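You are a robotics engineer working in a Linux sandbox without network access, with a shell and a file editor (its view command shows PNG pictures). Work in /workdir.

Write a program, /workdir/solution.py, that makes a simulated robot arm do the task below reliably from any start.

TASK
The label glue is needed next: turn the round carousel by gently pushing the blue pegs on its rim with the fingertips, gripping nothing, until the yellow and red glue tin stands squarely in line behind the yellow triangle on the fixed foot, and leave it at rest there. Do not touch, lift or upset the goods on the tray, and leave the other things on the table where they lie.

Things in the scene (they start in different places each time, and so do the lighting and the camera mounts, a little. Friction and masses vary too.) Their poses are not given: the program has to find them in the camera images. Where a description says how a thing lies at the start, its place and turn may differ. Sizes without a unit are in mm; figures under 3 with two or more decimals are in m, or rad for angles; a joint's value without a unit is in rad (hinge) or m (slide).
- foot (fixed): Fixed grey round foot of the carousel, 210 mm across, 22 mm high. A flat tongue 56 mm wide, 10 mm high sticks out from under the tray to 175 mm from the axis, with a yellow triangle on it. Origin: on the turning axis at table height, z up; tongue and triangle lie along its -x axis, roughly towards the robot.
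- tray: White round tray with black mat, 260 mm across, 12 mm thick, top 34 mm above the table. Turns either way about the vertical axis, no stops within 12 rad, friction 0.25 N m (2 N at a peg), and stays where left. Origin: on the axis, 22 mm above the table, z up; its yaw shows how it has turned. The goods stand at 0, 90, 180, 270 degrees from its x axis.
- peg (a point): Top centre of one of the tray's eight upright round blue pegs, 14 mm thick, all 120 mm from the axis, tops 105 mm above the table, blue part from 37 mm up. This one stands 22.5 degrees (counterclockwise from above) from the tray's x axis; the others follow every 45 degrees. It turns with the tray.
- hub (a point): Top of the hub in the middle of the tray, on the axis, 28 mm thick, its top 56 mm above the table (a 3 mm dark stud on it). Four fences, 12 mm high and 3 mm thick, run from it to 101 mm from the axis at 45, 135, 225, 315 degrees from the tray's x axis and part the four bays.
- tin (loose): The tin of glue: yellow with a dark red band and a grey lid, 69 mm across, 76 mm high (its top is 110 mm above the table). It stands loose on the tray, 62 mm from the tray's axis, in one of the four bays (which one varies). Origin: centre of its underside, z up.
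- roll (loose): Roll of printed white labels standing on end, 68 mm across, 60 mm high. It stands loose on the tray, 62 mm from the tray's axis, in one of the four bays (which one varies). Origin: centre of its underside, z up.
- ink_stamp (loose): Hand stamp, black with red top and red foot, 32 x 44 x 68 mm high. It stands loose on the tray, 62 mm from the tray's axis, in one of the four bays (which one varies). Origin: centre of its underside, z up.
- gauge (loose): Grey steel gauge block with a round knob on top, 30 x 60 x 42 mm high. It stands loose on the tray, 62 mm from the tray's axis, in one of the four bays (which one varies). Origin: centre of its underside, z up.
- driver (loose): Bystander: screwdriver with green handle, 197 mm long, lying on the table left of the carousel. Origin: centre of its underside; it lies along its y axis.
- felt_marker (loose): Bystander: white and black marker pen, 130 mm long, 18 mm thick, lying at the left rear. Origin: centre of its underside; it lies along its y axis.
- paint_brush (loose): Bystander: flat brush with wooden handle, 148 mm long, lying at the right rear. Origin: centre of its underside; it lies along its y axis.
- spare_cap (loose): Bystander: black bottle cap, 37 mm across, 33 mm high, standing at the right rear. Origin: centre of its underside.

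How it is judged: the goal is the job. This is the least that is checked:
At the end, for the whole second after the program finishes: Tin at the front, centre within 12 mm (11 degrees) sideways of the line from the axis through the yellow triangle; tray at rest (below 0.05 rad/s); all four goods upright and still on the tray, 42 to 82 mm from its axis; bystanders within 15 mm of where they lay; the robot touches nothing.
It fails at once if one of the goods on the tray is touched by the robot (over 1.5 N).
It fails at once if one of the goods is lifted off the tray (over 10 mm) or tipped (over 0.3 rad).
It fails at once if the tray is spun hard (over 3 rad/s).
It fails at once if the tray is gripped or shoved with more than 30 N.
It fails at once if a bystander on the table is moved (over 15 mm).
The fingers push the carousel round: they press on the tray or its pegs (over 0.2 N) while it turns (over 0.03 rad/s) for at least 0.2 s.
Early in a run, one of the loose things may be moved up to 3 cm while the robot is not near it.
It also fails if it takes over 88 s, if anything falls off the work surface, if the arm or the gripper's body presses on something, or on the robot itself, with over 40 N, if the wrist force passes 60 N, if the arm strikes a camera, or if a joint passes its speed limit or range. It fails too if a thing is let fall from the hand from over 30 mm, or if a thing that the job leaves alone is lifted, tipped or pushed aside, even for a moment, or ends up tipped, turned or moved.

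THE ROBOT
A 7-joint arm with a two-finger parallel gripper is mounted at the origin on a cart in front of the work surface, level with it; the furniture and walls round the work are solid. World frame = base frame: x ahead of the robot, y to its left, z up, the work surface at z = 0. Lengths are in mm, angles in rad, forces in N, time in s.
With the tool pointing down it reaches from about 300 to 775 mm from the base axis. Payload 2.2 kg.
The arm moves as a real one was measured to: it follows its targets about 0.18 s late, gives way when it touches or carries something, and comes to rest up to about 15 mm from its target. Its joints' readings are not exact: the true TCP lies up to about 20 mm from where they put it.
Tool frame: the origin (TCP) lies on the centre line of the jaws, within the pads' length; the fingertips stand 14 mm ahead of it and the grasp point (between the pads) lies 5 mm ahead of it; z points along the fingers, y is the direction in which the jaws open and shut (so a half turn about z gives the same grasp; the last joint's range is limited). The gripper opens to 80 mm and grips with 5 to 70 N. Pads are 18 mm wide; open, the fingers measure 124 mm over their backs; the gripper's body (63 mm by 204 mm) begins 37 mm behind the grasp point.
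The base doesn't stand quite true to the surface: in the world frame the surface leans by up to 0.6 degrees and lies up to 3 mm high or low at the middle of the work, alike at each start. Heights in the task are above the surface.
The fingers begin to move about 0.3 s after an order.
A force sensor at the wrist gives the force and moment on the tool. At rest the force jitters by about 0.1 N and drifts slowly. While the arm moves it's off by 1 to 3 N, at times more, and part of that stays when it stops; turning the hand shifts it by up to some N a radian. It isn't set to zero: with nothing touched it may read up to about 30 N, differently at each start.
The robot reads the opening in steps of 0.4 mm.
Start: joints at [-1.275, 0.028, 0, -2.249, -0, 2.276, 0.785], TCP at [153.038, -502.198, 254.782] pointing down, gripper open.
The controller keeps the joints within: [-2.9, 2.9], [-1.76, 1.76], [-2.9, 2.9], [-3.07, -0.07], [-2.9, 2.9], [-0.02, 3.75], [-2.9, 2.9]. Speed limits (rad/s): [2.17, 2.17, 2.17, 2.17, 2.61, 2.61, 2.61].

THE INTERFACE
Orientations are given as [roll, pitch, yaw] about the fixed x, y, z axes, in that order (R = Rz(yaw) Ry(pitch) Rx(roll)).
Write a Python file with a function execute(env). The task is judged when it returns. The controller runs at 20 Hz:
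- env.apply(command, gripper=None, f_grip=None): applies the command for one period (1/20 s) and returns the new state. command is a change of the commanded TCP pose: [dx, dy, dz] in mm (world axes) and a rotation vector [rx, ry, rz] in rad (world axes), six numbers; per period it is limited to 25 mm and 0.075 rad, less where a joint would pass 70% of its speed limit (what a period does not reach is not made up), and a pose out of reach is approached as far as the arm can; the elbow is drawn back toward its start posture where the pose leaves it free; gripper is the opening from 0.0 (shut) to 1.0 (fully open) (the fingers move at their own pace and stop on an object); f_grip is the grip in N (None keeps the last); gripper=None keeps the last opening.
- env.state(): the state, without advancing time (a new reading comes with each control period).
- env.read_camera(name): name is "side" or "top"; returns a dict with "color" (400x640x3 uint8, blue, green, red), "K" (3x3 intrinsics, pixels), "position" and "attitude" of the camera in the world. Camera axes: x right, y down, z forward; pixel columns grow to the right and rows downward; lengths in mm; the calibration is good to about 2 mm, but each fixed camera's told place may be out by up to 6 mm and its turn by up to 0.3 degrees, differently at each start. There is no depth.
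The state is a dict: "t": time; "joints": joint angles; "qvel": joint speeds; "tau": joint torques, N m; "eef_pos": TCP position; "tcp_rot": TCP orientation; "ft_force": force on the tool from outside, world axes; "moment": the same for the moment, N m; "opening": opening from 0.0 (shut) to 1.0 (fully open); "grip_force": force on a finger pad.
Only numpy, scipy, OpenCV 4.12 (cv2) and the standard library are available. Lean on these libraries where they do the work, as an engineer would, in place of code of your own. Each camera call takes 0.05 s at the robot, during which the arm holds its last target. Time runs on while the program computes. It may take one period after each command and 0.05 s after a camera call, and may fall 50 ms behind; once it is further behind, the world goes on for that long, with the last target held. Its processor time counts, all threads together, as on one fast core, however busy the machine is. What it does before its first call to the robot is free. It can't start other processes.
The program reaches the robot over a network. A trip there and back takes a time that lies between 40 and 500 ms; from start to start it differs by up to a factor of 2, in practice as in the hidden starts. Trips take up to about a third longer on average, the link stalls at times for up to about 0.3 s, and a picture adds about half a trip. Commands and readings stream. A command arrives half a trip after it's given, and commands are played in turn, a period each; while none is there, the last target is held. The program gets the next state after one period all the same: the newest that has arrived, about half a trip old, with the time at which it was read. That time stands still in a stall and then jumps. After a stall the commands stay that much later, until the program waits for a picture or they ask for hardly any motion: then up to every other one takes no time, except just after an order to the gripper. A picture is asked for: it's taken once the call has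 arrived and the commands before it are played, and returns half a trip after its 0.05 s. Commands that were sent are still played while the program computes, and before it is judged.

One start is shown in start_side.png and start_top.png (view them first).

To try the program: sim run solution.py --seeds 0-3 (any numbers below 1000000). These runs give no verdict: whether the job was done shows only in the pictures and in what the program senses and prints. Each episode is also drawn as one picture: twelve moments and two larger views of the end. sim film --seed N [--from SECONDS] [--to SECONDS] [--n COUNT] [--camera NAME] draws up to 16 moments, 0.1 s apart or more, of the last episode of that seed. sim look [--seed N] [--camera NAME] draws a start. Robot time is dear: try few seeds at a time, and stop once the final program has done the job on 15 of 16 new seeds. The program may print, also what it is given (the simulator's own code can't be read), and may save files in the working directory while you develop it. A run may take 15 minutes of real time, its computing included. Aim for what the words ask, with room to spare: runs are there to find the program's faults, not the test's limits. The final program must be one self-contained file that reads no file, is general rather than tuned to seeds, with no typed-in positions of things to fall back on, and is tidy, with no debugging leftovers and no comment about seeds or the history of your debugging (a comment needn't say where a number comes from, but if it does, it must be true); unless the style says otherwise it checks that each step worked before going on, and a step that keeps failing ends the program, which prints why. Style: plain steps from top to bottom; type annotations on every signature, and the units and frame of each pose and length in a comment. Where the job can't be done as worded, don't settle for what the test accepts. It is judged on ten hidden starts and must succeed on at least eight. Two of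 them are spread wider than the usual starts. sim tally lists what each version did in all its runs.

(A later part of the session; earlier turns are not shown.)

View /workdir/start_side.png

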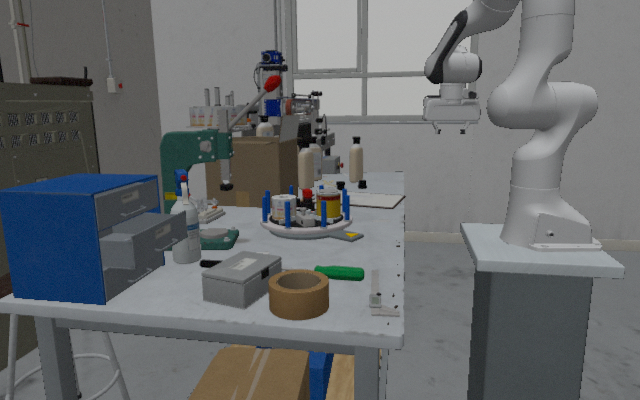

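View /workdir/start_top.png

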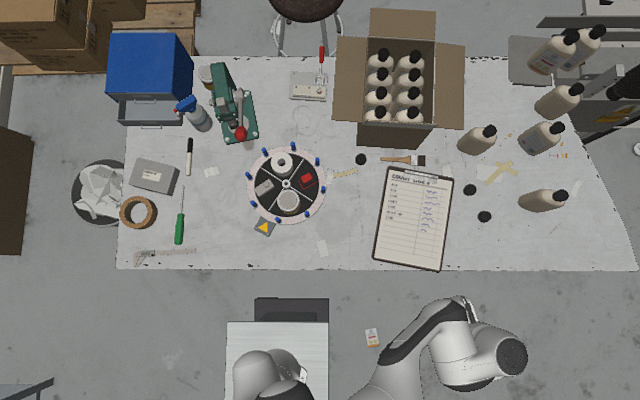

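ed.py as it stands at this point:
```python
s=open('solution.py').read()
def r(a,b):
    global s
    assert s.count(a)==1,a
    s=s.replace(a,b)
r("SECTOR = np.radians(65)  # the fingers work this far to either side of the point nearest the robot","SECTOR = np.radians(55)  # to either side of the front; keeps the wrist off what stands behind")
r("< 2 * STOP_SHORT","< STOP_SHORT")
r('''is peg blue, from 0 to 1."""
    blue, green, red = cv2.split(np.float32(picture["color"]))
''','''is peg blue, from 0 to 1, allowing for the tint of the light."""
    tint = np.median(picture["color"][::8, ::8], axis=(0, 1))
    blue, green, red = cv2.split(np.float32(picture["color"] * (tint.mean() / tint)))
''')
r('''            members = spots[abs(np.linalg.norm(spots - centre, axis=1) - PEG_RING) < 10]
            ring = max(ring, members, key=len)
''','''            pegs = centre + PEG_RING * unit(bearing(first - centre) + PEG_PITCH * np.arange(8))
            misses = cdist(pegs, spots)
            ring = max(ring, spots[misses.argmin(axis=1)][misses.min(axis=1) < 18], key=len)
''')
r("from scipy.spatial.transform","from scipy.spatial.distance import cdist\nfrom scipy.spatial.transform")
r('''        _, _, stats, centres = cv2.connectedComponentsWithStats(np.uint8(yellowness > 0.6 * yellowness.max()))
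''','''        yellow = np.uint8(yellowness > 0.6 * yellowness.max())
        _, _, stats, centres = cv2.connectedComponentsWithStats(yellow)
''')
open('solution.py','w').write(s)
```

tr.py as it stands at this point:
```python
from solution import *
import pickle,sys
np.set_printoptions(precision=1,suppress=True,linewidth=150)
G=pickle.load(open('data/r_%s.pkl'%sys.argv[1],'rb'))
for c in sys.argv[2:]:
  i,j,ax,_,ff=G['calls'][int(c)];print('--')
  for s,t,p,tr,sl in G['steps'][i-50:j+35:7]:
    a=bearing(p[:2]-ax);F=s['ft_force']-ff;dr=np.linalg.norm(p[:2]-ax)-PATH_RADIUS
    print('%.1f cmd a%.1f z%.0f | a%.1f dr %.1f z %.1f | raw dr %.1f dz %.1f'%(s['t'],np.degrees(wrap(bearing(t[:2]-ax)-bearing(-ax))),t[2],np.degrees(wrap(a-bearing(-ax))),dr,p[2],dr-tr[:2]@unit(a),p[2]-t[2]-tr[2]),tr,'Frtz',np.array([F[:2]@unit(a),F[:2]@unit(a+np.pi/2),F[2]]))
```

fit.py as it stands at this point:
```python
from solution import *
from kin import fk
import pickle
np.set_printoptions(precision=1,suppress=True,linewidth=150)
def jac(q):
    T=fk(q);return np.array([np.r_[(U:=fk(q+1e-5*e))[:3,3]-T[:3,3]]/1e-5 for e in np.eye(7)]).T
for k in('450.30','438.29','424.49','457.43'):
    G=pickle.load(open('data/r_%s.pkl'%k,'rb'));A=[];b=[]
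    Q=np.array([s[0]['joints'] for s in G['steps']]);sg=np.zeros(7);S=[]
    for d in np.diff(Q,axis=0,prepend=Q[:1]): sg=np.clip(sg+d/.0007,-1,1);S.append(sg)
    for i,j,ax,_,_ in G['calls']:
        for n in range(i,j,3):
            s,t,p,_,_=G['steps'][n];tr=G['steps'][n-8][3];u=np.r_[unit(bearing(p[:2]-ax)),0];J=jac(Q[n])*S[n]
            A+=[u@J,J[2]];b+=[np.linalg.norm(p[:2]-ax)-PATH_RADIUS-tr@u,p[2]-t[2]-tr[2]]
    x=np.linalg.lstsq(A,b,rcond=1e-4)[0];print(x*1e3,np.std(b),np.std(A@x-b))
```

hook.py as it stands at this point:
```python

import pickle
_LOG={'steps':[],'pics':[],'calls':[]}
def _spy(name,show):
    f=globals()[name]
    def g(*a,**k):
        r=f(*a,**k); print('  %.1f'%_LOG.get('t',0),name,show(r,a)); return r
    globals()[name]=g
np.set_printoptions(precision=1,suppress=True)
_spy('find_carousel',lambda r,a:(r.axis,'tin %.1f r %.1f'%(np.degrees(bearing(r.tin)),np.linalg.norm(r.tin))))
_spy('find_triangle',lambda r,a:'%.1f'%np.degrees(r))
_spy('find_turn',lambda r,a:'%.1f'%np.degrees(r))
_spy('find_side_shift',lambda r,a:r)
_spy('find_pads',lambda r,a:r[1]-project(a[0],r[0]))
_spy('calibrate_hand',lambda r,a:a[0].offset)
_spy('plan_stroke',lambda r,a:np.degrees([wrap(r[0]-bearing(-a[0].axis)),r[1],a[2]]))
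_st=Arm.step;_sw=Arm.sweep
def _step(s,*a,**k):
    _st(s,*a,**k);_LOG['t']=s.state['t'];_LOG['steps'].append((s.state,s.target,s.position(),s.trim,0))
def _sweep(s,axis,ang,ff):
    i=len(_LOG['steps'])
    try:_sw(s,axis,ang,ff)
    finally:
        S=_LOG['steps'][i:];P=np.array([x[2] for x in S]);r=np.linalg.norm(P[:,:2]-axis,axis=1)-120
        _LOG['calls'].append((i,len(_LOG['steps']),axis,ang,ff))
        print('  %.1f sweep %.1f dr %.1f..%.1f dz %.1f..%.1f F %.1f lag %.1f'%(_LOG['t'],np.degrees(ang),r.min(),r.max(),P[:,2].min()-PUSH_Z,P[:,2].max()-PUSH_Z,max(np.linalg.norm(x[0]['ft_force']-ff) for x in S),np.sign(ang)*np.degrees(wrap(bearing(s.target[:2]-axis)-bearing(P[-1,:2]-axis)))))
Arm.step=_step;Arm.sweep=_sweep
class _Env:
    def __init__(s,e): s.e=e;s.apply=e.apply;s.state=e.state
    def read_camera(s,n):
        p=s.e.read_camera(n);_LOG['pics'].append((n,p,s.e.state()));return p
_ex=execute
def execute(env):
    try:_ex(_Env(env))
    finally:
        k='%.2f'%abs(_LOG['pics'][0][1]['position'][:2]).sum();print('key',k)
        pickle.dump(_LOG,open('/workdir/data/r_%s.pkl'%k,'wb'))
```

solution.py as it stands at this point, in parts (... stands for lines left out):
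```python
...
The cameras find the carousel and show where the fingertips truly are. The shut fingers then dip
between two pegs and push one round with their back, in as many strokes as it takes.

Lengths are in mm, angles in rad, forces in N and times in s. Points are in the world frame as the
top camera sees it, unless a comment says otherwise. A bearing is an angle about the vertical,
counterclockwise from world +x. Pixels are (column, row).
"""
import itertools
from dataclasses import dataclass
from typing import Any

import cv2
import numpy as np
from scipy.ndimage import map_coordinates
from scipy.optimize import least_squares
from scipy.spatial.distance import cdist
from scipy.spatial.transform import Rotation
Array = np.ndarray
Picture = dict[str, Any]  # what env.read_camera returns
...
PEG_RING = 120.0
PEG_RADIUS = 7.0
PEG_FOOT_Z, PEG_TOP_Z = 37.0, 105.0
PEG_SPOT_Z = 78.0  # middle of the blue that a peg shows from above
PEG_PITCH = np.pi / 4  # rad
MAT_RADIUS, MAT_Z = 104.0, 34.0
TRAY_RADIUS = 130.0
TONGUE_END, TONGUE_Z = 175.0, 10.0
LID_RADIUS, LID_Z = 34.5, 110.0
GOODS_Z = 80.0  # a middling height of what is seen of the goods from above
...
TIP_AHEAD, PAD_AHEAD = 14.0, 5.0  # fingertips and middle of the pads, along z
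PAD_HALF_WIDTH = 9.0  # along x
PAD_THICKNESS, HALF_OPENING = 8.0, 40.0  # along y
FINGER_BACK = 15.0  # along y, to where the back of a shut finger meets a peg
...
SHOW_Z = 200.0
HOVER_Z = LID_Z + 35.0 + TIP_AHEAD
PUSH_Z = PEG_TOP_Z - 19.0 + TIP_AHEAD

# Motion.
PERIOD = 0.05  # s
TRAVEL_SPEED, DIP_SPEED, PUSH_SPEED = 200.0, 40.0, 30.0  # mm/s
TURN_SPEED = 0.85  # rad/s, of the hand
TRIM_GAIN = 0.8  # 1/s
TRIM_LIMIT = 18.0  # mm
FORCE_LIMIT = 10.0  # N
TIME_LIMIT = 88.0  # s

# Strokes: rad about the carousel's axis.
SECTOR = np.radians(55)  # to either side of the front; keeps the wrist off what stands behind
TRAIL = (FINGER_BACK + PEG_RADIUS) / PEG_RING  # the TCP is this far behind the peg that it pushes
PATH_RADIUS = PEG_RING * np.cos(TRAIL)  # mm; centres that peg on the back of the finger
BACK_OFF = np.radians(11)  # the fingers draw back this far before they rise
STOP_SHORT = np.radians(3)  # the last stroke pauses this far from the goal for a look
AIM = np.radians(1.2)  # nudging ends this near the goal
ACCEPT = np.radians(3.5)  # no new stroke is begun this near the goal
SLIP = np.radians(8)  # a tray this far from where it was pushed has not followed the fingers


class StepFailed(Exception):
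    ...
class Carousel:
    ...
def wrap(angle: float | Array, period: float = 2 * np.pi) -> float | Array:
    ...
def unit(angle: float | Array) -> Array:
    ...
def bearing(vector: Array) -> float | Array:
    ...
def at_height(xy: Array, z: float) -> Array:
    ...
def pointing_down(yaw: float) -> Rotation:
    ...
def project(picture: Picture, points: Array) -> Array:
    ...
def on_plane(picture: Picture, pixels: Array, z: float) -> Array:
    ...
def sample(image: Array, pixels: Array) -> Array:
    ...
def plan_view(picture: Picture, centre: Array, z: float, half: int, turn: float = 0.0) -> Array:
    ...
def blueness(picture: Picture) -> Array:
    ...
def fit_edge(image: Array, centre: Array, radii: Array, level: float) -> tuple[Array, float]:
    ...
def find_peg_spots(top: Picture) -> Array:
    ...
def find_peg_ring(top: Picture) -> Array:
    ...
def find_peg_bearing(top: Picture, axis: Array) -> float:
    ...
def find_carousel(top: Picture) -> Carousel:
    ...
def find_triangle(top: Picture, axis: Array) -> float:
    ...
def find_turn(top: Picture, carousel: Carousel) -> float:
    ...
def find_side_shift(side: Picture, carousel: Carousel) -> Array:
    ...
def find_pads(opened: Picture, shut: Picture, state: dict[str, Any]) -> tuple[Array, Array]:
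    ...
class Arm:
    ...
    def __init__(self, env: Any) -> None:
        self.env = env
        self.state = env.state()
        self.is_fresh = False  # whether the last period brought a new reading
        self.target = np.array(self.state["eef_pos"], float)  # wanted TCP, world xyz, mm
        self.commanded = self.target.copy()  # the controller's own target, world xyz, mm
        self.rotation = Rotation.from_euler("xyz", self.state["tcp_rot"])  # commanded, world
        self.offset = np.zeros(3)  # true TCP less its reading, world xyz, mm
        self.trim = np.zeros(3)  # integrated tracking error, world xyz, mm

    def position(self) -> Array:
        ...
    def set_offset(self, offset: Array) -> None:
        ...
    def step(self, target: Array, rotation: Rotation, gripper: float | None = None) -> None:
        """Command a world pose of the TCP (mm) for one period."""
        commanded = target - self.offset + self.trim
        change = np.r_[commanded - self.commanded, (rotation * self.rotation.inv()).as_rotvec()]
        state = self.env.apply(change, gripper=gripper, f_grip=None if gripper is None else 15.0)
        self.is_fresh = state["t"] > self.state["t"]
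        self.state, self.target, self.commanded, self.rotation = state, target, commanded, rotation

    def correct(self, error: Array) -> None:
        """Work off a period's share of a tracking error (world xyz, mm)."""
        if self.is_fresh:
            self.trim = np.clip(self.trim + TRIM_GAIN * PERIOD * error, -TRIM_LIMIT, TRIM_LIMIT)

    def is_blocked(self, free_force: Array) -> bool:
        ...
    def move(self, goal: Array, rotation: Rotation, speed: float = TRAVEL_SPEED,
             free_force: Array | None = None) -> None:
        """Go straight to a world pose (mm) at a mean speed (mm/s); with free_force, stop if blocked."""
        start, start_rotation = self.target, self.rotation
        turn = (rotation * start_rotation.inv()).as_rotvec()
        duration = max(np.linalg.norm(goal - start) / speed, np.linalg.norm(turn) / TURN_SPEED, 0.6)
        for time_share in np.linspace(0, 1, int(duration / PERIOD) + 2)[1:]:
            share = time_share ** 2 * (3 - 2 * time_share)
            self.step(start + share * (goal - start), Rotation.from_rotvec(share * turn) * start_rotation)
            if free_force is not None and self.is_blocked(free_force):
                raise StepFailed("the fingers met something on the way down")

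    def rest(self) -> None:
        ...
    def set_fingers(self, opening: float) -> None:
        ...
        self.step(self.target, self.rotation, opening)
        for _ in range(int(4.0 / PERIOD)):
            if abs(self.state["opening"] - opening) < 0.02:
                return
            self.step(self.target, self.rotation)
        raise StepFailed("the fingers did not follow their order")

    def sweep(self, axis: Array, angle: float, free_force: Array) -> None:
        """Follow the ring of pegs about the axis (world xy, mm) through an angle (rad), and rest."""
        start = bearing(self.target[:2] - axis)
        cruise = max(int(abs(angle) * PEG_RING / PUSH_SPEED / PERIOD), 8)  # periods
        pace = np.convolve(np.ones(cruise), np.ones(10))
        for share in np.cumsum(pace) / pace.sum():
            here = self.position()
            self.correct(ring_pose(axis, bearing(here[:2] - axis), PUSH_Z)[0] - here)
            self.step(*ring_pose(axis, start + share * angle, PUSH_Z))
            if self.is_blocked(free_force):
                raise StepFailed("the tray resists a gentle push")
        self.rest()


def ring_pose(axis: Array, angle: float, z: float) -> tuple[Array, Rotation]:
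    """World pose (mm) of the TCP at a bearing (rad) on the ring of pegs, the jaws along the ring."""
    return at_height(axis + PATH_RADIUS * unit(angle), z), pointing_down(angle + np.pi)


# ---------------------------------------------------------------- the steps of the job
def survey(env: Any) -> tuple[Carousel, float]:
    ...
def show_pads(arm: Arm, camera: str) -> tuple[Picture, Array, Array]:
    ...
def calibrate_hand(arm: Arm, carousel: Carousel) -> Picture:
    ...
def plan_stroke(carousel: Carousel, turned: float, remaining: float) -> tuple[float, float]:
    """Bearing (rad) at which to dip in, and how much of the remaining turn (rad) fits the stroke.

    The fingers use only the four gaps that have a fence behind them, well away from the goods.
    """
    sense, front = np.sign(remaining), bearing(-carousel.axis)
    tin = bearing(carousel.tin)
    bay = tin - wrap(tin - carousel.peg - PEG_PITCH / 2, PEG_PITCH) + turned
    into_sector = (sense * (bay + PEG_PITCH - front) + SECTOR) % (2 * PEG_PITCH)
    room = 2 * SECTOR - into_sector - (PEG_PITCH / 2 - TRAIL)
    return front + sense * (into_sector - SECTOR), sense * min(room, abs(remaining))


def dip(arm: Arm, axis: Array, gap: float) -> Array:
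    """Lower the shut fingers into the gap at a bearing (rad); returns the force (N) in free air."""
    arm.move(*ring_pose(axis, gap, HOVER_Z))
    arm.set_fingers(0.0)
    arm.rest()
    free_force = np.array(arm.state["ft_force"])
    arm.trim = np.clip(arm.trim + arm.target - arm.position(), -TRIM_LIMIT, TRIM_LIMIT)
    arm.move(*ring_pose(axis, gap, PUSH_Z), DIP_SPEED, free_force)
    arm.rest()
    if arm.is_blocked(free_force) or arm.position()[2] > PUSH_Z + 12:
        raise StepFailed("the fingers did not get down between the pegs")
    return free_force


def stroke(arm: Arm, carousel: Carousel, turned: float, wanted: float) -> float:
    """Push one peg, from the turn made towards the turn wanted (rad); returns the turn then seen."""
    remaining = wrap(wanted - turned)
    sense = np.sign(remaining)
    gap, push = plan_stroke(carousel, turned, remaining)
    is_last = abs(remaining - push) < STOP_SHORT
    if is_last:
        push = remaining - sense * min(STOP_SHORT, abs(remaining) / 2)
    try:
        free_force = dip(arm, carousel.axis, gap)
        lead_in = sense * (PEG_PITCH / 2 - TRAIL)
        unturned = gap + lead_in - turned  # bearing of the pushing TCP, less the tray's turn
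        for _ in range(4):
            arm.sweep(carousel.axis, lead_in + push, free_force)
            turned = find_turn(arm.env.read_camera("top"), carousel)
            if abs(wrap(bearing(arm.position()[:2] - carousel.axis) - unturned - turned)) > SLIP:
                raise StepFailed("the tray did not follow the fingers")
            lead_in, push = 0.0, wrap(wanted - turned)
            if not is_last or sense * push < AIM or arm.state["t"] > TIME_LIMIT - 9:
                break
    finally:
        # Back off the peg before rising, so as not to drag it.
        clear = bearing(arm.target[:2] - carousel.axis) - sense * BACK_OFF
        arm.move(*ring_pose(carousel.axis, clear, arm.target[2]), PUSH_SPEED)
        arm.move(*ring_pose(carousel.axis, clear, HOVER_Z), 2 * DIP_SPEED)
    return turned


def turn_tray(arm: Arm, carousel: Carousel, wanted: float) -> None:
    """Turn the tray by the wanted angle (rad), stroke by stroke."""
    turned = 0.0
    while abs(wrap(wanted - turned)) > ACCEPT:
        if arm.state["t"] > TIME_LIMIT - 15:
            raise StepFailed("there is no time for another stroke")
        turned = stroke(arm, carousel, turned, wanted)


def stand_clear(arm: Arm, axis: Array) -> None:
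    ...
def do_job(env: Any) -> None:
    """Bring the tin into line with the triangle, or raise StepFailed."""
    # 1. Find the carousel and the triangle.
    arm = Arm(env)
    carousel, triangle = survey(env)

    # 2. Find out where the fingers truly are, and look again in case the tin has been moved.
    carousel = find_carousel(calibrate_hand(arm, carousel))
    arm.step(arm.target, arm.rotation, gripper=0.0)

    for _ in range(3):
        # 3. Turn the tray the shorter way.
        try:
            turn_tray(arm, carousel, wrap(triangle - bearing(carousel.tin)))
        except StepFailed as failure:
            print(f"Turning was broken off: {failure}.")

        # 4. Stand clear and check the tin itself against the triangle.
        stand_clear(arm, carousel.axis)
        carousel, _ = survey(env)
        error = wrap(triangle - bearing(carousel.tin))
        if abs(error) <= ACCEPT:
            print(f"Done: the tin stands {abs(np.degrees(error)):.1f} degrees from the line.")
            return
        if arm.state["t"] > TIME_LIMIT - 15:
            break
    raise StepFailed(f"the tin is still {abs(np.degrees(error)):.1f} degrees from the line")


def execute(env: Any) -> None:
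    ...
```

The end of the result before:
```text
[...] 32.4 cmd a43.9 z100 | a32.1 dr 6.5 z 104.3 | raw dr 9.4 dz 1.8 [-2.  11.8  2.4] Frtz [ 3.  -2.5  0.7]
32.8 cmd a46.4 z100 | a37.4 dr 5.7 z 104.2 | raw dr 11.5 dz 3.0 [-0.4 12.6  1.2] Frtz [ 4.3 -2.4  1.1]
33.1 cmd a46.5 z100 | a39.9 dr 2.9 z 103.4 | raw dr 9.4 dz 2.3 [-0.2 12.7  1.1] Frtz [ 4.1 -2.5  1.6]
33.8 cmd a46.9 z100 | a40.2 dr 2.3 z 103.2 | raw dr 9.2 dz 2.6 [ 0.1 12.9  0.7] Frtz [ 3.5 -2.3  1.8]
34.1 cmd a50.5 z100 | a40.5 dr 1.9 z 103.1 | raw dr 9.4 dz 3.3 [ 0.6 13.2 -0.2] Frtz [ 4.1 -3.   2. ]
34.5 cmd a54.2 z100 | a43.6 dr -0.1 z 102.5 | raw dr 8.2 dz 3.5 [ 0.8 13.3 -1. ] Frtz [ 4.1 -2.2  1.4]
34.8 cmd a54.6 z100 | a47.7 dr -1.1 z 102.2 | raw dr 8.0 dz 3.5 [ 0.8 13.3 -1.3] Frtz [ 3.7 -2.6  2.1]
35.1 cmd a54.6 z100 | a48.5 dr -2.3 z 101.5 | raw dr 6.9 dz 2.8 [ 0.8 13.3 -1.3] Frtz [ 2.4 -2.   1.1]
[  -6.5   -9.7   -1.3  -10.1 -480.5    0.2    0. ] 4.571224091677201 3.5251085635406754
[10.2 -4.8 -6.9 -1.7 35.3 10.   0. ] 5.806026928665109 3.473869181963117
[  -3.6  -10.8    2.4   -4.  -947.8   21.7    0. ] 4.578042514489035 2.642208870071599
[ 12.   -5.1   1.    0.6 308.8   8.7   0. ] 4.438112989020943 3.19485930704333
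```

```bash
cd /workdir; cat > ed.py <<'E'
s=open('solution.py').read()
def r(a,b):
    global s
    assert s.count(a)==1,a
    s=s.replace(a,b)
def between(a,b,n):
    global s
    i=s.index(a);j=s.index(b,i);s=s[:i]+n+s[j:]
r("import itertools\n","import itertools\nfrom collections import deque\n")
between("TRIM_GAIN =","FORCE_LIMIT =",'''REACH_LAG = 9.0  # mm by which friction holds the TCP back as it moves away from or towards the base
INWARD_SAG, OUTWARD_SAG = 6.5, -1.5  # mm by which the TCP runs low towards and away from the base
TRIM_STEP = 1.5  # mm a period
DRIFT_GAIN = 0.8  # 1/s
DRIFT_LIMIT = 10.0  # mm
''')
between("SECTOR =","TRAIL =",'''ENTRY = np.radians(58)  # a stroke begins at most this far before the point nearest the robot
EXIT = np.radians(55)  # and ends about this far past it, which keeps the wrist off things behind
''')
r("BACK_OFF = np.radians(11)","BACK_OFF = np.radians(7)")
r('''        self.trim = np.zeros(3)  # integrated tracking error, world xyz, mm
''','''        self.trim = np.zeros(3)  # added to the command against tracking errors, world xyz, mm
        self.drift = np.zeros(2)  # integrated error on the ring, outwards from its axis and up, mm
        self.forces = deque([self.state["ft_force"]], maxlen=5)  # latest readings, world axes, N
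''')
r('''self.rotation = state, target, commanded, rotation
''','''self.rotation = state, target, commanded, rotation
        if self.is_fresh:
            self.forces.append(state["ft_force"])
''')
between("    def correct(","    def move(",'''    def force(self) -> Array:
        """The wrist force (world axes, N) without the sensor's spikes."""
        return np.median(self.forces, axis=0)

    def is_blocked(self, free_force: Array | None) -> bool:
        """Whether the wrist force is too far from its value in free air (world axes, N), if given."""
        return free_force is not None and np.linalg.norm(self.force() - free_force) > FORCE_LIMIT

''')
r("if free_force is not None and self.is_blocked(free_force):","if self.is_blocked(free_force):")
between("    def sweep(","def ring_pose",'''    def sweep(self, axis: Array, angle: float, free_force: Array | None = None) -> None:
        """Follow the ring about the axis (world xy, mm) through an angle (rad); stops as move does."""
        start = bearing(self.target[:2] - axis)
        cruise = max(int(abs(angle) * PEG_RING / PUSH_SPEED / PERIOD), 8)  # periods
        pace = np.convolve(np.ones(cruise), np.ones(10))
        for along in start + angle * np.cumsum(pace) / pace.sum():
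            if self.is_fresh:
                here = self.position()
                error = np.array([PATH_RADIUS - np.linalg.norm(here[:2] - axis), PUSH_Z - here[2]])
                self.drift = np.clip(self.drift + DRIFT_GAIN * PERIOD * error, -DRIFT_LIMIT, DRIFT_LIMIT)
            target, rotation = ring_pose(axis, along, PUSH_Z)

            # The arm draws in (-1) up to the ring's point nearest the robot, then reaches out (+1).
            reaching = np.tanh(np.sign(angle) * wrap(along - bearing(-axis)) / np.radians(7))
            sag = np.interp(reaching, [-1, 1], [INWARD_SAG, OUTWARD_SAG])
            trim = at_height(reaching * REACH_LAG * unit(bearing(target)) + self.drift[0] * unit(along),
                             sag + self.drift[1])
            self.trim = self.trim + np.clip(trim - self.trim, -TRIM_STEP, TRIM_STEP)
            self.step(target, rotation)
            if self.is_blocked(free_force):
                raise StepFailed("the tray resists a gentle push")


''')
between("    into_sector =","def dip(",'''    past_front = (sense * (bay + PEG_PITCH - front) + ENTRY) % (2 * PEG_PITCH) - ENTRY
    room = EXIT - past_front - LEAD_IN
    return front + sense * past_front, sense * min(room, abs(remaining))


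''')
r("PATH_RADIUS = PEG","LEAD_IN = PEG_PITCH / 2 - TRAIL  # from the middle of a gap until the finger meets the peg\nPATH_RADIUS = PEG")
r("lead_in = sense * (PEG_PITCH / 2 - TRAIL)","lead_in = sense * LEAD_IN")
r('np.array(arm.state["ft_force"])','arm.force()')
r("arm.trim = np.clip(arm.trim + arm.target - arm.position(), -TRIM_LIMIT, TRIM_LIMIT)","arm.trim = at_height(np.clip(arm.target - arm.position(), -12, 12)[:2], 0.0)")
r("lead_in + push, free_force)\n","lead_in + push, free_force)\n            arm.rest()\n")
between("    try:\n        free_force = dip","def turn_tray",'''    lead_in = sense * LEAD_IN
    unturned = gap + lead_in - turned  # bearing of the pushing TCP, less the tray's turn
    try:
        free_force = dip(arm, carousel.axis, gap)
        for _ in range(4):
            arm.sweep(carousel.axis, lead_in + push, free_force)
            arm.rest()
            turned = find_turn(arm.env.read_camera("top"), carousel)
            slip = wrap(bearing(arm.position()[:2] - carousel.axis) - unturned - turned)
            lead_in, push = 0.0, wrap(wanted - turned)
            if not is_last or sense * push < AIM or abs(slip) > SLIP or arm.state["t"] > TIME_LIMIT - 10:
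                break
        arm.sweep(carousel.axis, -sense * BACK_OFF)
    finally:
        rise(arm)
    if abs(slip) > SLIP:
        raise StepFailed("the tray did not follow the fingers")
    return turned


''')
r("def stroke(",'''def rise(arm: Arm) -> None:
    """Lift the fingers straight up, clear of the pegs and the goods."""
    arm.trim, arm.drift = at_height(np.zeros(2), INWARD_SAG), np.zeros(2)
    arm.move(at_height(arm.target[:2], HOVER_Z), arm.rotation, 1.5 * DIP_SPEED)


def stroke(''')
r('''        if arm.state["t"] > TIME_LIMIT - 15:
            raise''','''        pushing_time = min(abs(wrap(wanted - turned)), ENTRY + EXIT) * PEG_RING / PUSH_SPEED
        if arm.state["t"] + pushing_time + STROKE_TIME > TIME_LIMIT:
            raise''')
r('arm.state["t"] > TIME_LIMIT - 15:','arm.state["t"] + STROKE_TIME > TIME_LIMIT:')
r("TIME_LIMIT = 88.0  # s\n","TIME_LIMIT = 88.0  # s\nSTROKE_TIME = 16.0  # s for a stroke without its push, and for standing clear after it\n")
open('solution.py','w').write(s)
h=open('hook.py').read()
h=h.replace("def _sweep(s,axis,ang,ff):\n","def _sweep(s,axis,ang,ff=None):\n    if ff is None: return _sw(s,axis,ang)\n").replace(" lag %.1f'","'").replace(",np.sign(ang)*np.degrees(wrap(bearing(s.target[:2]-axis)-bearing(P[-1,:2]-axis)))","")
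h='\n'.join(l for l in h.split('\n') if not l.startswith(("_spy('find_side","_spy('find_pads")))
open('hook.py','w').write(h)
E
python3 ed.py; python3 - <<'E'
import pickle,glob,numpy as np
from scipy.ndimage import median_filter
for f in glob.glob('/workdir/data/r_*'):
    G=pickle.load(open(f,'rb'));F=np.array([s[0]['ft_force'] for s in G['steps']]);M=median_filter(F,(5,1))
    print([('%.1f/%.1f'%(np.linalg.norm(F[i:j]-ff,axis=1).max(),np.linalg.norm(M[i:j]-ff,axis=1).max())) for i,j,_,_,ff in G['calls']])
E
cat solution.py hook.py > dev.py; sim run dev.py --seeds 4-7
```

```text
['4.5/3.8', '3.8/3.4']
['4.6/3.2', '6.0/5.7', '4.1/3.2', '2.6/2.6', '4.0/3.5', '3.4/3.2']
['5.4/4.4', '3.7/3.0', '3.9/3.4', '3.1/2.6', '2.5/2.4']
['4.4/3.9', '5.5/5.4', '5.7/5.6']
['3.9/3.0', '4.8/4.0', '2.9/2.8']
['4.8/4.5', '6.5/4.1', '3.6/3.3']
['11.0/4.0', '4.9/3.2', '3.5/2.8', '3.7/3.2']
['4.2/3.7', '4.6/4.0', '3.0/3.0', '3.7/3.0']
seed 4: ran (41.88 s, 0.05 s of it while the program computed)
  peaks (forces smoothed over 0.04 s; joint_speed as a share of its limit): {'wrist_N': 3.92, 'joint_speed': 0.66}
  printed:
      0.0 find_carousel (array([587.1, -33. ]), 'tin -81.7 r 60.5')
      0.0 find_triangle 155.6
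      10.0 calibrate_hand [-9.3 12.  -8.1]
      10.0 find_carousel (array([587.1, -33. ]), 'tin -81.7 r 60.5')
      10.4 plan_stroke [  56.3  -99.3 -122.7]
      22.8 sweep -111.3 dr -8.1..4.5 dz -0.6..2.1 F 5.4
      23.3 find_turn -97.1
      25.6 plan_stroke [ 49.2 -25.6 -25.6]
      33.2 sweep -34.6 dr -0.7..3.1 dz -0.2..2.1 F 4.7
      33.7 find_turn -116.3
      34.9 sweep -6.4 dr -2.1..-1.1 dz -0.1..-0.0 F 4.5
      35.4 find_turn -122.1
      39.9 find_carousel (array([587.1, -33. ]), 'tin 157.9 r 60.3')
      39.9 find_triangle 155.6
    Done: the tin stands 2.4 degrees from the line.
    key 450.49
seed 5: ran (42.46 s, 0.06 s of it while the program computed)
  peaks (forces smoothed over 0.04 s; joint_speed as a share of its limit): {'wrist_N': 4.56, 'joint_speed': 0.69}
  printed:
      0.0 find_carousel (array([541.7, -92.9]), 'tin -3.3 r 61.8')
      0.0 find_triangle -155.4
      9.6 calibrate_hand [-6.   8.1 -8.1]
      9.6 find_carousel (array([541.7, -93. ]), 'tin -3.3 r 61.8')
      9.9 plan_stroke [  51.5  -94.5 -152.1]
      21.7 sweep -106.5 dr -10.6..5.5 dz -0.7..1.9 F 7.2
      22.3 find_turn -92.9
      24.6 plan_stroke [ 48.6 -59.2 -59.2]
      34.4 sweep -68.2 dr -9.9..4.6 dz -0.7..1.9 F 4.4
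      35.0 find_turn -145.3
      36.3 sweep -6.8 dr -8.5..-7.9 dz 0.1..0.3 F 2.4
      36.7 find_turn -152.0
      40.7 find_carousel (array([541.8, -93.2]), 'tin -154.1 r 63.1')
      40.7 find_triangle -155.5
    Done: the tin stands 1.3 degrees from the line.
    key 424.49
seed 6: ran (43.48 s, 0.05 s of it while the program computed)
  peaks (forces smoothed over 0.04 s; joint_speed as a share of its limit): {'wrist_N': 5.11, 'joint_speed': 0.69}
  printed:
      0.0 find_carousel (array([541.4, -95.1]), 'tin -32.0 r 61.6')
      0.0 find_triangle 176.5
      9.7 calibrate_hand [-7.7  7.  -7.3]
      9.7 find_carousel (array([541.3, -95.1]), 'tin -32.0 r 61.7')
      10.1 plan_stroke [  24.8  -67.8 -151.5]
      20.5 sweep -79.8 dr -5.8..2.4 dz -0.9..1.7 F 3.3
      21.2 find_turn -65.5
      23.6 plan_stroke [ 49.3 -85.9 -85.9]
      35.2 sweep -94.9 dr -10.3..4.7 dz -0.6..1.8 F 10.0
      35.8 find_turn -145.8
      37.0 sweep -5.6 dr -3.0..-2.8 dz -0.1..0.1 F 2.4
      37.5 find_turn -151.9
      41.7 find_carousel (array([541.4, -95.1]), 'tin 177.1 r 62.6')
      41.7 find_triangle 176.6
    Done: the tin stands 0.5 degrees from the line.
    key 450.30
seed 7: ran (39.55 s, 0.05 s of it while the program computed)
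  peaks (forces smoothed over 0.04 s; joint_speed as a share of its limit): {'wrist_N': 3.21, 'joint_speed': 0.69}
  printed:
      0.0 find_carousel (array([587.8, -85.8]), 'tin 41.8 r 61.8')
      0.0 find_triangle 164.4
      9.1 calibrate_hand [-8.2  7.8 -7.1]
      9.1 find_carousel (array([587.8, -85.8]), 'tin 41.8 r 61.8')
      9.5 plan_stroke [  4.9  38.1 122.6]
      18.5 sweep 50.1 dr -4.4..-0.4 dz -0.2..2.0 F 5.0
      19.2 find_turn 40.8
      21.6 plan_stroke [-44.3  81.8  81.8]
      32.9 sweep 90.8 dr -3.7..0.7 dz -0.9..1.5 F 4.5
      33.4 find_turn 122.1
      37.8 find_carousel (array([587.8, -86. ]), 'tin 164.2 r 63.7')
      37.8 find_triangle 164.3
    Done: the tin stands 0.2 degrees from the line.
    key 438.29
seed 4 drawn, picture: /workdir/pics/film_22_4.png
seed 5 drawn, picture: /workdir/pics/film_22_5.png
seed 6 drawn, picture: /workdir/pics/film_22_6.png
seed 7 drawn, picture: /workdir/pics/film_22_7.png
4 run
```

```bash
cd /workdir; sed -i 's/i-50:j+35:7/i:j+60:7/; s/,tr,.Frtz.,/,tr,np.degrees(s["joints"][[1,3,5]]),/' tr.py; python3 tr.py 424.49 0; python3 tr.py 438.29 1; python3 tr.py 450.30 0
```

```text
--
13.9 cmd a51.5 z100 | a51.2 dr -0.7 z 101.8 | raw dr 4.5 dz 0.3 [4.2 3.2 1.5] [  13.9 -139.1  153.6] [-0.4  0.4 -0.2]
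14.3 cmd a48.9 z100 | a51.4 dr 0.0 z 101.9 | raw dr -2.7 dz -4.0 [-6.3  3.   5.9] [  13.9 -139.1  153.6] [-0.7  0.4 -0.5]
14.6 cmd a44.0 z100 | a51.1 dr 3.7 z 100.9 | raw dr -0.4 dz -4.5 [-8.3  3.2  5.4] [  13.9 -139.4  153.6] [-0.4  0.6  0.1]
15.0 cmd a38.9 z100 | a46.9 dr 7.5 z 99.8 | raw dr 4.3 dz -5.6 [-6.9  3.8  5.4] [  12.9 -141.3  154.4] [-0.8  0.  -0.1]
15.3 cmd a33.9 z100 | a43.3 dr 6.3 z 99.9 | raw dr 4.5 dz -5.5 [-5.1  4.3  5.4] [  12.1 -142.5  154.9] [ 0.1 -0.7 -0.3]
15.7 cmd a28.9 z100 | a39.4 dr 4.6 z 100.0 | raw dr 3.2 dz -5.5 [-4.   4.2  5.4] [  11.4 -143.7  155.7] [ 0.8  2.6 -1. ]
16.0 cmd a23.8 z100 | a35.4 dr 4.5 z 99.8 | raw dr 3.8 dz -5.6 [-2.6  4.   5.5] [  10.7 -144.9  156.1] [ 2.2  1.4 -0. ]
16.4 cmd a18.8 z100 | a30.2 dr 3.1 z 99.9 | raw dr 3.0 dz -5.6 [-1.4  3.4  5.5] [  10.  -146.1  156.6] [1.8 1.9 0.1]
16.7 cmd a13.7 z100 | a25.3 dr 0.9 z 99.9 | raw dr 1.1 dz -5.5 [-0.5  2.6  5.4] [   9.4 -146.9  156.9] [2.  1.6 0.7]
17.1 cmd a8.7 z100 | a20.6 dr -0.6 z 99.8 | raw dr 0.2 dz -5.2 [0.5 1.5 5. ] [   9.  -147.6  157.2] [1.9 1.4 1.1]
17.4 cmd a3.7 z100 | a15.6 dr -2.0 z 99.6 | raw dr 1.4 dz -4.0 [ 3.4 -0.   3.6] [   8.7 -148.1  157.4] [2.6 1.1 1.2]
17.8 cmd a-1.4 z100 | a10.9 dr -4.1 z 99.3 | raw dr 4.3 dz -1.8 [ 8.5 -1.6  1.1] [   8.7 -148.2  157.5] [ 2.1  0.7 -0.6]
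18.1 cmd a-6.4 z100 | a5.7 dr -6.5 z 99.4 | raw dr 5.3 dz 0.3 [11.7 -2.4 -0.9] [   8.7 -148.2  157.6] [2.2 1.4 0.6]
18.5 cmd a-11.4 z100 | a0.3 dr -8.4 z 99.8 | raw dr 3.2 dz 1.4 [11.4 -2.2 -1.6] [   8.7 -148.2  157.9] [0.1 1.7 0.1]
18.8 cmd a-16.5 z100 | a-5.4 dr -8.3 z 100.0 | raw dr 1.3 dz 1.7 [ 9.7 -1.3 -1.8] [   8.7 -148.2  158. ] [ 0.7  1.  -0.1]
19.2 cmd a-21.5 z100 | a-10.7 dr -7.7 z 100.2 | raw dr -0.4 dz 2.1 [ 7.8  0.  -1.8] [   8.8 -148.2  158.2] [-0.3  0.6 -0.9]
19.5 cmd a-26.6 z100 | a-16.0 dr -7.3 z 100.4 | raw dr -2.4 dz 2.3 [ 6.2  1.5 -1.9] [   9.  -147.8  158.2] [-1.9  0.8 -0.8]
19.9 cmd a-31.6 z100 | a-21.3 dr -7.0 z 100.5 | raw dr -4.4 dz 2.5 [ 4.9  3.3 -2. ] [   9.4 -147.2  158.2] [-1.8  1.2 -0.9]
20.2 cmd a-36.6 z100 | a-26.8 dr -6.2 z 100.6 | raw dr -6.1 dz 2.8 [ 4.   5.1 -2.2] [   9.9 -146.5  158.2] [-1.8  6.3  3. ]
20.6 cmd a-41.7 z100 | a-32.4 dr -4.4 z 100.4 | raw dr -6.3 dz 2.7 [ 3.6  6.8 -2.3] [  10.4 -145.7  158.1] [-1.4  0.6  0.7]
20.9 cmd a-46.7 z100 | a-37.7 dr -3.2 z 100.5 | raw dr -6.9 dz 3.0 [ 3.6  8.3 -2.5] [  11.2 -144.4  157.4] [-2.3  1.   1.4]
21.3 cmd a-51.8 z100 | a-43.1 dr -2.1 z 100.6 | raw dr -6.8 dz 3.2 [ 4.2  9.  -2.6] [  12.1 -142.9  156.6] [-1.8  0.4  1.4]
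21.6 cmd a-54.8 z100 | a-48.3 dr -1.9 z 100.8 | raw dr -7.2 dz 3.6 [ 4.7  9.3 -2.8] [  13.1 -141.2  155.7] [-1.3  1.6  1.5]
22.0 cmd a-55.0 z100 | a-52.7 dr -1.9 z 100.9 | raw dr -7.9 dz 3.8 [ 4.7  9.3 -2.9] [  14.  -139.6  154.9] [-1.6  1.2  2. ]
22.3 cmd a-55.0 z100 | a-53.7 dr -1.9 z 100.9 | raw dr -8.1 dz 3.8 [ 4.7  9.3 -2.9] [  14.3 -139.2  154.6] [-0.4  0.9  1.9]
23.1 cmd a-52.8 z100 | a-53.7 dr -1.9 z 100.9 | raw dr -12.2 dz -4.0 [-5.8  8.7  4.9] [  14.3 -139.2  154.6] [-0.4  0.3  1.9]
23.4 cmd a-48.8 z100 | a-53.2 dr 0.9 z 99.7 | raw dr -13.1 dz -5.0 [-14.2   8.4   4.7] [  14.2 -139.3  154.3] [ 0.5 -1.9 -0.3]
23.8 cmd a-48.0 z104 | a-47.4 dr 8.0 z 97.8 | raw dr 8.0 dz -12.3 [0.  0.  6.5] [  13.  -141.4  154.3] [ 0.9 -1.  -1. ]
24.1 cmd a-48.0 z130 | a-46.2 dr -1.2 z 103.5 | raw dr -1.2 dz -32.5 [0.  0.  6.5] [  12.4 -141.4  154.3] [-0.  -0.9 -0.7]
24.5 cmd a-48.0 z155 | a-47.4 dr -3.0 z 126.7 | raw dr -3.0 dz -35.2 [0.  0.  6.5] [   9.2 -141.1  151.3] [ 0.6 -0.6 -1.1]
24.8 cmd a-46.4 z159 | a-47.5 dr -2.6 z 154.8 | raw dr -2.6 dz -10.7 [0.  0.  6.5] [   5.3 -140.9  147.3] [ 0.4 -1.3 -0.1]
--
26.2 cmd a-44.3 z100 | a-42.4 dr 2.7 z 101.5 | raw dr -4.2 dz 0.0 [-6.8  3.4  1.5] [  17.3 -133.8  151.5] [ 0.3 -0.1  0.2]
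26.6 cmd a-41.7 z100 | a-42.0 dr 1.5 z 101.5 | raw dr -3.4 dz -4.5 [-8.5 -0.7  6. ] [  17.3 -133.8  151.5] [-0.1 -0.9 -0. ]
26.9 cmd a-36.8 z100 | a-40.2 dr 0.1 z 100.6 | raw dr -5.0 dz -5.1 [-8.4 -0.6  5.6] [  17.2 -134.1  151.6] [-0.4 -0.5  0.2]
27.3 cmd a-31.7 z100 | a-34.9 dr -1.1 z 99.7 | raw dr -7.0 dz -5.9 [-8.4 -0.3  5.6] [  16.5 -135.5  152.3] [-0.2 -0.3 -0.4]
27.6 cmd a-26.7 z100 | a-31.5 dr -0.8 z 99.7 | raw dr -7.4 dz -6.0 [-8.6  0.   5.7] [  15.9 -136.7  153.2] [-0.2 -2.8 -0.4]
28.0 cmd a-21.6 z100 | a-26.5 dr -0.9 z 99.7 | raw dr -8.2 dz -6.1 [-8.7  0.3  5.8] [  15.2 -137.9  153.8] [-0.6 -2.2 -1.2]
28.3 cmd a-16.6 z100 | a-21.5 dr -1.0 z 99.6 | raw dr -8.9 dz -6.3 [-8.8  0.6  5.8] [  14.6 -138.9  154.4] [-0.6 -3.3 -0.7]
28.7 cmd a-11.5 z100 | a-16.4 dr -1.0 z 99.5 | raw dr -9.2 dz -6.3 [-8.6  0.9  5.8] [  14.2 -139.7  154.8] [ 0.2 -2.8 -2. ]
29.0 cmd a-6.5 z100 | a-11.4 dr -1.1 z 99.4 | raw dr -8.0 dz -5.7 [-7.   0.9  5.1] [  13.8 -140.3  155.1] [-0.7 -2.6 -1.1]
29.4 cmd a-1.5 z100 | a-6.5 dr -1.2 z 99.3 | raw dr -3.9 dz -3.9 [-2.7  0.4  3.2] [  13.7 -140.6  155.2] [ 0.6 -2.3  0.8]
29.7 cmd a3.6 z100 | a-1.0 dr -1.7 z 99.1 | raw dr 1.3 dz -1.6 [ 2.9 -0.6  0.7] [  13.7 -140.6  155.2] [ 2.1 -2.   0.9]
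30.1 cmd a8.6 z100 | a4.1 dr -1.4 z 99.3 | raw dr 4.4 dz -0.2 [ 5.8 -1.4 -0.5] [  13.7 -140.6  155.3] [ 0.1 -3.4 -0.8]
30.4 cmd a13.7 z100 | a8.9 dr -1.0 z 99.8 | raw dr 5.4 dz 0.6 [ 6.4 -1.9 -0.9] [  13.7 -140.6  155.4] [-0.3 -3.5 -0.7]
30.8 cmd a18.7 z100 | a14.2 dr -1.0 z 99.8 | raw dr 5.2 dz 0.8 [ 6.4 -2.4 -0.9] [  14.  -140.1  155.4] [ 0.5 -2.5 -0.9]
31.1 cmd a23.8 z100 | a19.5 dr -1.0 z 99.8 | raw dr 4.6 dz 0.7 [ 6.2 -2.8 -0.9] [  14.4 -139.5  155.4] [-0.4 -2.5  0.1]
31.5 cmd a28.8 z100 | a24.6 dr -1.0 z 99.8 | raw dr 3.8 dz 0.7 [ 6.  -3.3 -0.9] [  14.9 -138.7  155.4] [-0.6 -3.  -0.7]
31.8 cmd a33.9 z100 | a29.9 dr -0.9 z 99.8 | raw dr 3.1 dz 0.6 [ 5.8 -3.8 -0.8] [  15.6 -137.6  155.1] [-0.7 -3.5 -0.5]
32.2 cmd a38.9 z100 | a34.9 dr -0.7 z 99.9 | raw dr 2.5 dz 0.7 [ 5.7 -4.3 -0.8] [  16.4 -136.3  154.4] [-0.6 -3.9 -0.9]
32.5 cmd a43.9 z100 | a39.9 dr -0.5 z 100.0 | raw dr 1.9 dz 0.7 [ 5.7 -4.8 -0.7] [  17.3 -134.7  153.6] [-0.9 -4.1 -0.9]
32.9 cmd a46.4 z100 | a44.7 dr -0.4 z 100.0 | raw dr 1.2 dz 0.8 [ 5.7 -5.  -0.7] [  18.3 -133.1  152.7] [-1.3 -3.5 -0.2]
33.2 cmd a46.5 z100 | a47.3 dr -0.4 z 100.1 | raw dr 0.8 dz 0.8 [ 5.7 -5.  -0.7] [  18.8 -132.1  152.3] [-1.1 -3.1  0.6]
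33.9 cmd a45.7 z100 | a47.4 dr -0.4 z 100.0 | raw dr -0.3 dz -5.2 [-0.3  0.5  5.3] [  18.8 -132.1  152.2] [-0.6 -2.7  0.6]
34.2 cmd a41.6 z100 | a47.3 dr -0.4 z 100.3 | raw dr -8.4 dz -7.0 [-10.8   0.5   7.2] [  18.8 -132.1  152.1] [ 0.5 -1.5  0.3]
34.5 cmd a39.5 z100 | a44.6 dr 7.6 z 101.0 | raw dr -1.0 dz -6.1 [-11.3   1.    7.1] [  17.7 -133.6  152.1] [ 1.4 -0.7  0.1]
34.9 cmd a39.5 z117 | a41.5 dr 6.7 z 102.6 | raw dr 6.7 dz -20.5 [0.  0.  6.5] [  16.9 -134.5  152.1] [ 0.7 -0.7 -0.4]
35.2 cmd a39.5 z146 | a42.4 dr 3.9 z 116.8 | raw dr 3.9 dz -36.0 [0.  0.  6.5] [  15.1 -134.5  151. ] [ 0.4 -0.1 -0.3]
35.6 cmd a39.0 z159 | a42.8 dr 3.7 z 148.1 | raw dr 3.7 dz -17.6 [0.  0.  6.5] [  11.1 -134.3  147. ] [ 0.2 -1.   0.2]
36.0 cmd a13.5 z166 | a41.7 dr 2.2 z 161.2 | raw dr 2.2 dz -11.4 [0.  0.  6.5] [   9.3 -134.2  145.2] [ 1.  -0.7  0.2]
--
14.5 cmd a24.7 z100 | a25.1 dr 0.3 z 101.6 | raw dr 5.3 dz 0.1 [4.4 2.7 1.5] [   9.4 -147.   157.5] [-0.2 -0.6  0. ]
14.9 cmd a22.2 z100 | a25.4 dr 0.7 z 101.7 | raw dr -4.5 dz -4.3 [-6.1  2.5  6. ] [   9.4 -147.   157.5] [ 0.1 -0.6  0.2]
15.2 cmd a17.3 z100 | a25.7 dr 2.0 z 101.2 | raw dr -5.3 dz -4.3 [-8.2  2.3  5.5] [   9.4 -147.1  157.5] [-0.9 -0.3 -0.1]
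15.6 cmd a12.2 z100 | a21.9 dr 4.3 z 99.7 | raw dr -1.9 dz -5.6 [-6.8  2.   5.2] [   9.  -148.   157.7] [ 0.2 -0.9 -0.6]
15.9 cmd a7.2 z100 | a16.9 dr 2.3 z 99.6 | raw dr -1.9 dz -5.0 [-4.4  1.3  4.6] [   8.6 -148.5  158. ] [-0.1 -0.6 -0.6]
16.3 cmd a2.2 z100 | a12.2 dr -0.3 z 99.3 | raw dr -0.3 dz -3.6 [0.  0.1 2.9] [   8.6 -148.6  158.1] [-0.3  0.2 -0.4]
16.6 cmd a-2.9 z100 | a8.9 dr -1.6 z 99.1 | raw dr 4.4 dz -1.3 [ 5.9 -1.1  0.4] [   8.6 -148.7  158.1] [ 1.7  2.1 -0.3]
17.0 cmd a-7.9 z100 | a3.1 dr -3.3 z 99.1 | raw dr 5.8 dz 0.2 [ 9.  -1.6 -1.1] [   8.6 -148.7  158.1] [1.7 1.5 0.7]
17.3 cmd a-12.9 z100 | a-2.5 dr -3.7 z 99.2 | raw dr 6.0 dz 0.7 [ 9.6 -1.4 -1.5] [   8.6 -148.7  158.2] [ 1.8  0.4 -0.2]
17.7 cmd a-18.0 z100 | a-5.6 dr -3.5 z 99.3 | raw dr 5.4 dz 0.7 [ 9.  -0.9 -1.4] [   8.6 -148.7  158.2] [ 1.   0.9 -0.8]
18.0 cmd a-23.0 z100 | a-11.3 dr -3.6 z 99.5 | raw dr 4.2 dz 0.8 [ 8.2 -0.2 -1.3] [   8.8 -148.4  158.3] [ 0.4  1.1 -0.7]
18.4 cmd a-28.0 z100 | a-16.9 dr -3.5 z 99.7 | raw dr 2.9 dz 0.8 [ 7.5  0.7 -1.2] [   9.1 -147.9  158.3] [ 1.   0.8 -0.3]
18.7 cmd a-33.1 z100 | a-22.3 dr -3.4 z 99.8 | raw dr 1.6 dz 0.9 [ 6.9  1.6 -1.1] [   9.6 -147.3  158.3] [-0.2  0.3  0.1]
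19.1 cmd a-38.1 z100 | a-27.7 dr -3.3 z 100.0 | raw dr 0.2 dz 1.0 [ 6.5  2.7 -1.1] [  10.1 -146.4  158.2] [0.5 0.  0.3]
19.4 cmd a-43.1 z100 | a-33.0 dr -3.2 z 100.2 | raw dr -1.2 dz 1.2 [ 6.2  3.7 -1.1] [  10.8 -145.2  157.6] [-0.7  0.4  0.9]
19.8 cmd a-48.2 z100 | a-38.2 dr -3.0 z 100.4 | raw dr -2.6 dz 1.5 [ 6.1  4.8 -1.1] [  11.7 -143.8  156.9] [-1.   0.7  0.2]
20.1 cmd a-53.0 z100 | a-43.5 dr -2.9 z 100.6 | raw dr -4.0 dz 1.8 [ 6.1  5.9 -1.3] [  12.6 -142.2  156.1] [-1.1  0.6  0.7]
20.5 cmd a-55.0 z100 | a-48.7 dr -2.9 z 100.8 | raw dr -5.2 dz 2.1 [ 6.1  6.4 -1.4] [  13.6 -140.4  155.2] [-0.8 -0.   0.7]
20.8 cmd a-55.0 z100 | a-52.5 dr -2.9 z 100.9 | raw dr -5.8 dz 2.3 [ 6.1  6.4 -1.4] [  14.4 -139.   154.5] [-0.9  0.5  0.9]
21.2 cmd a-55.0 z100 | a-53.6 dr -3.0 z 100.9 | raw dr -6.0 dz 2.3 [ 6.1  6.4 -1.4] [  14.6 -138.6  154.3] [-0.9  0.4  0.9]
22.0 cmd a-52.8 z100 | a-53.6 dr -3.0 z 100.9 | raw dr -10.9 dz -5.4 [-4.4  6.7  6.4] [  14.6 -138.6  154.3] [-0.7 -0.2  1.3]
22.4 cmd a-48.8 z100 | a-53.4 dr -2.1 z 100.6 | raw dr -14.5 dz -5.6 [-13.4   7.2   6.1] [  14.6 -138.7  154.2] [-0.4 -1.9 -0.3]
22.7 cmd a-48.0 z104 | a-47.8 dr 5.8 z 99.0 | raw dr 5.8 dz -11.1 [0.  0.  6.5] [  13.4 -140.8  154.2] [ 0.6 -2.2 -0.5]
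23.1 cmd a-48.0 z130 | a-46.1 dr -0.3 z 102.8 | raw dr -0.3 dz -33.2 [0.  0.  6.5] [  12.8 -141.   154.2] [-0.3 -1.6 -0.3]
23.4 cmd a-48.0 z155 | a-47.3 dr -3.1 z 124.3 | raw dr -3.1 dz -37.6 [0.  0.  6.5] [   9.9 -140.8  151.7] [ 0.5 -1.6 -0.6]
23.8 cmd a-46.4 z159 | a-47.5 dr -2.7 z 153.6 | raw dr -2.7 dz -11.9 [0.  0.  6.5] [   5.8 -140.6  147.6] [ 0.6 -1.8  0.3]
```

```bash
cd /workdir; cat > fit.py <<'E'
from solution import *
import pickle,glob
np.set_printoptions(precision=1,suppress=True,linewidth=150)
AA=[];bb=[]
for f in sorted(glob.glob('data/r_*')):
    G=pickle.load(open(f,'rb'));A=[];b=[];ends=[]
    for i,j,ax,ang,_ in G['calls']:
        for n in range(i+35,j,2):
            s,t,p,_,_=G['steps'][n];tr=G['steps'][n-8][3];a=bearing(p[:2]-ax);u=unit(a);w=np.sign(ang)*wrap(a-bearing(-ax))
            if abs(w)<.25: continue
            o=unit(bearing(p));l=unit(bearing(p)+np.pi/2)
            A.append([u@o*(w<0),u@o*(w>0),u@l*(ang<0),u@l*(ang>0)]);b.append(np.linalg.norm(p[:2]-ax)-np.linalg.norm(t[:2]-ax)-tr[:2]@u)
        s,t,p,tr,_=G['steps'][j+8];e=(p-t-tr)[:2]
        ends.append('%s a%d r%.0f l%.0f'%('+' if ang>0 else '-',np.degrees(wrap(bearing(p[:2]-ax)-bearing(-ax))),e@unit(bearing(p)),e@unit(bearing(p)+np.pi/2)))
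    x=np.linalg.lstsq(A,b,rcond=1e-4)[0];print(f[7:13],x,'%.1f'%np.std(A@x-b),ends);AA+=A;bb+=b
x=np.linalg.lstsq(AA,bb,rcond=1e-4)[0];print(x,np.std(AA@x-bb))
E
python3 fit.py
```

```text
424.49 [ 5.5 -2.1 -9.3  0. ] 0.5 ['- a-53 r-7 l-12', '- a-15 r-5 l-10', '- a-22 r-4 l-12']
437.38 [-5.2  1.9  1.7  0. ] 0.5 ['- a-61 r7 l3', '- a12 r-0 l-17', '- a6 r-3 l2']
438.29 [11.2 -7.3  0.   3.1] 0.5 ['+ a55 r-6 l3', '+ a47 r-5 l2']
441.79 [ 3.8  2.1  0.  -1.8] 0.9 ['+ a22 r-10 l11', '+ a29 r-1 l-8']
447.82 [-2.1 -2.1  0.  -0.1] 0.1 ['+ a60 r8 l-3', '+ a-21 r3 l11', '+ a-17 r-4 l-4']
450.30 [ 5.3 -3.7 -7.5  0. ] 2.0 ['- a-53 r-8 l-11', '- a-43 r-6 l-11', '- a-49 r-7 l-11']
450.49 [ 7.  -6.1 -9.2  0. ] 0.7 ['- a-53 r-7 l-10', '- a18 r5 l-10', '- a12 r5 l-10']
457.43 [-1.6  1.   0.  -8. ] 2.8 ['+ a52 r4 l-10', '+ a49 r4 l-10', '+ a-28 r12 l9', '+ a-21 r3 l-8']
[ 2.3 -1.2 -3.9 -3.7] 2.693526738603014
```

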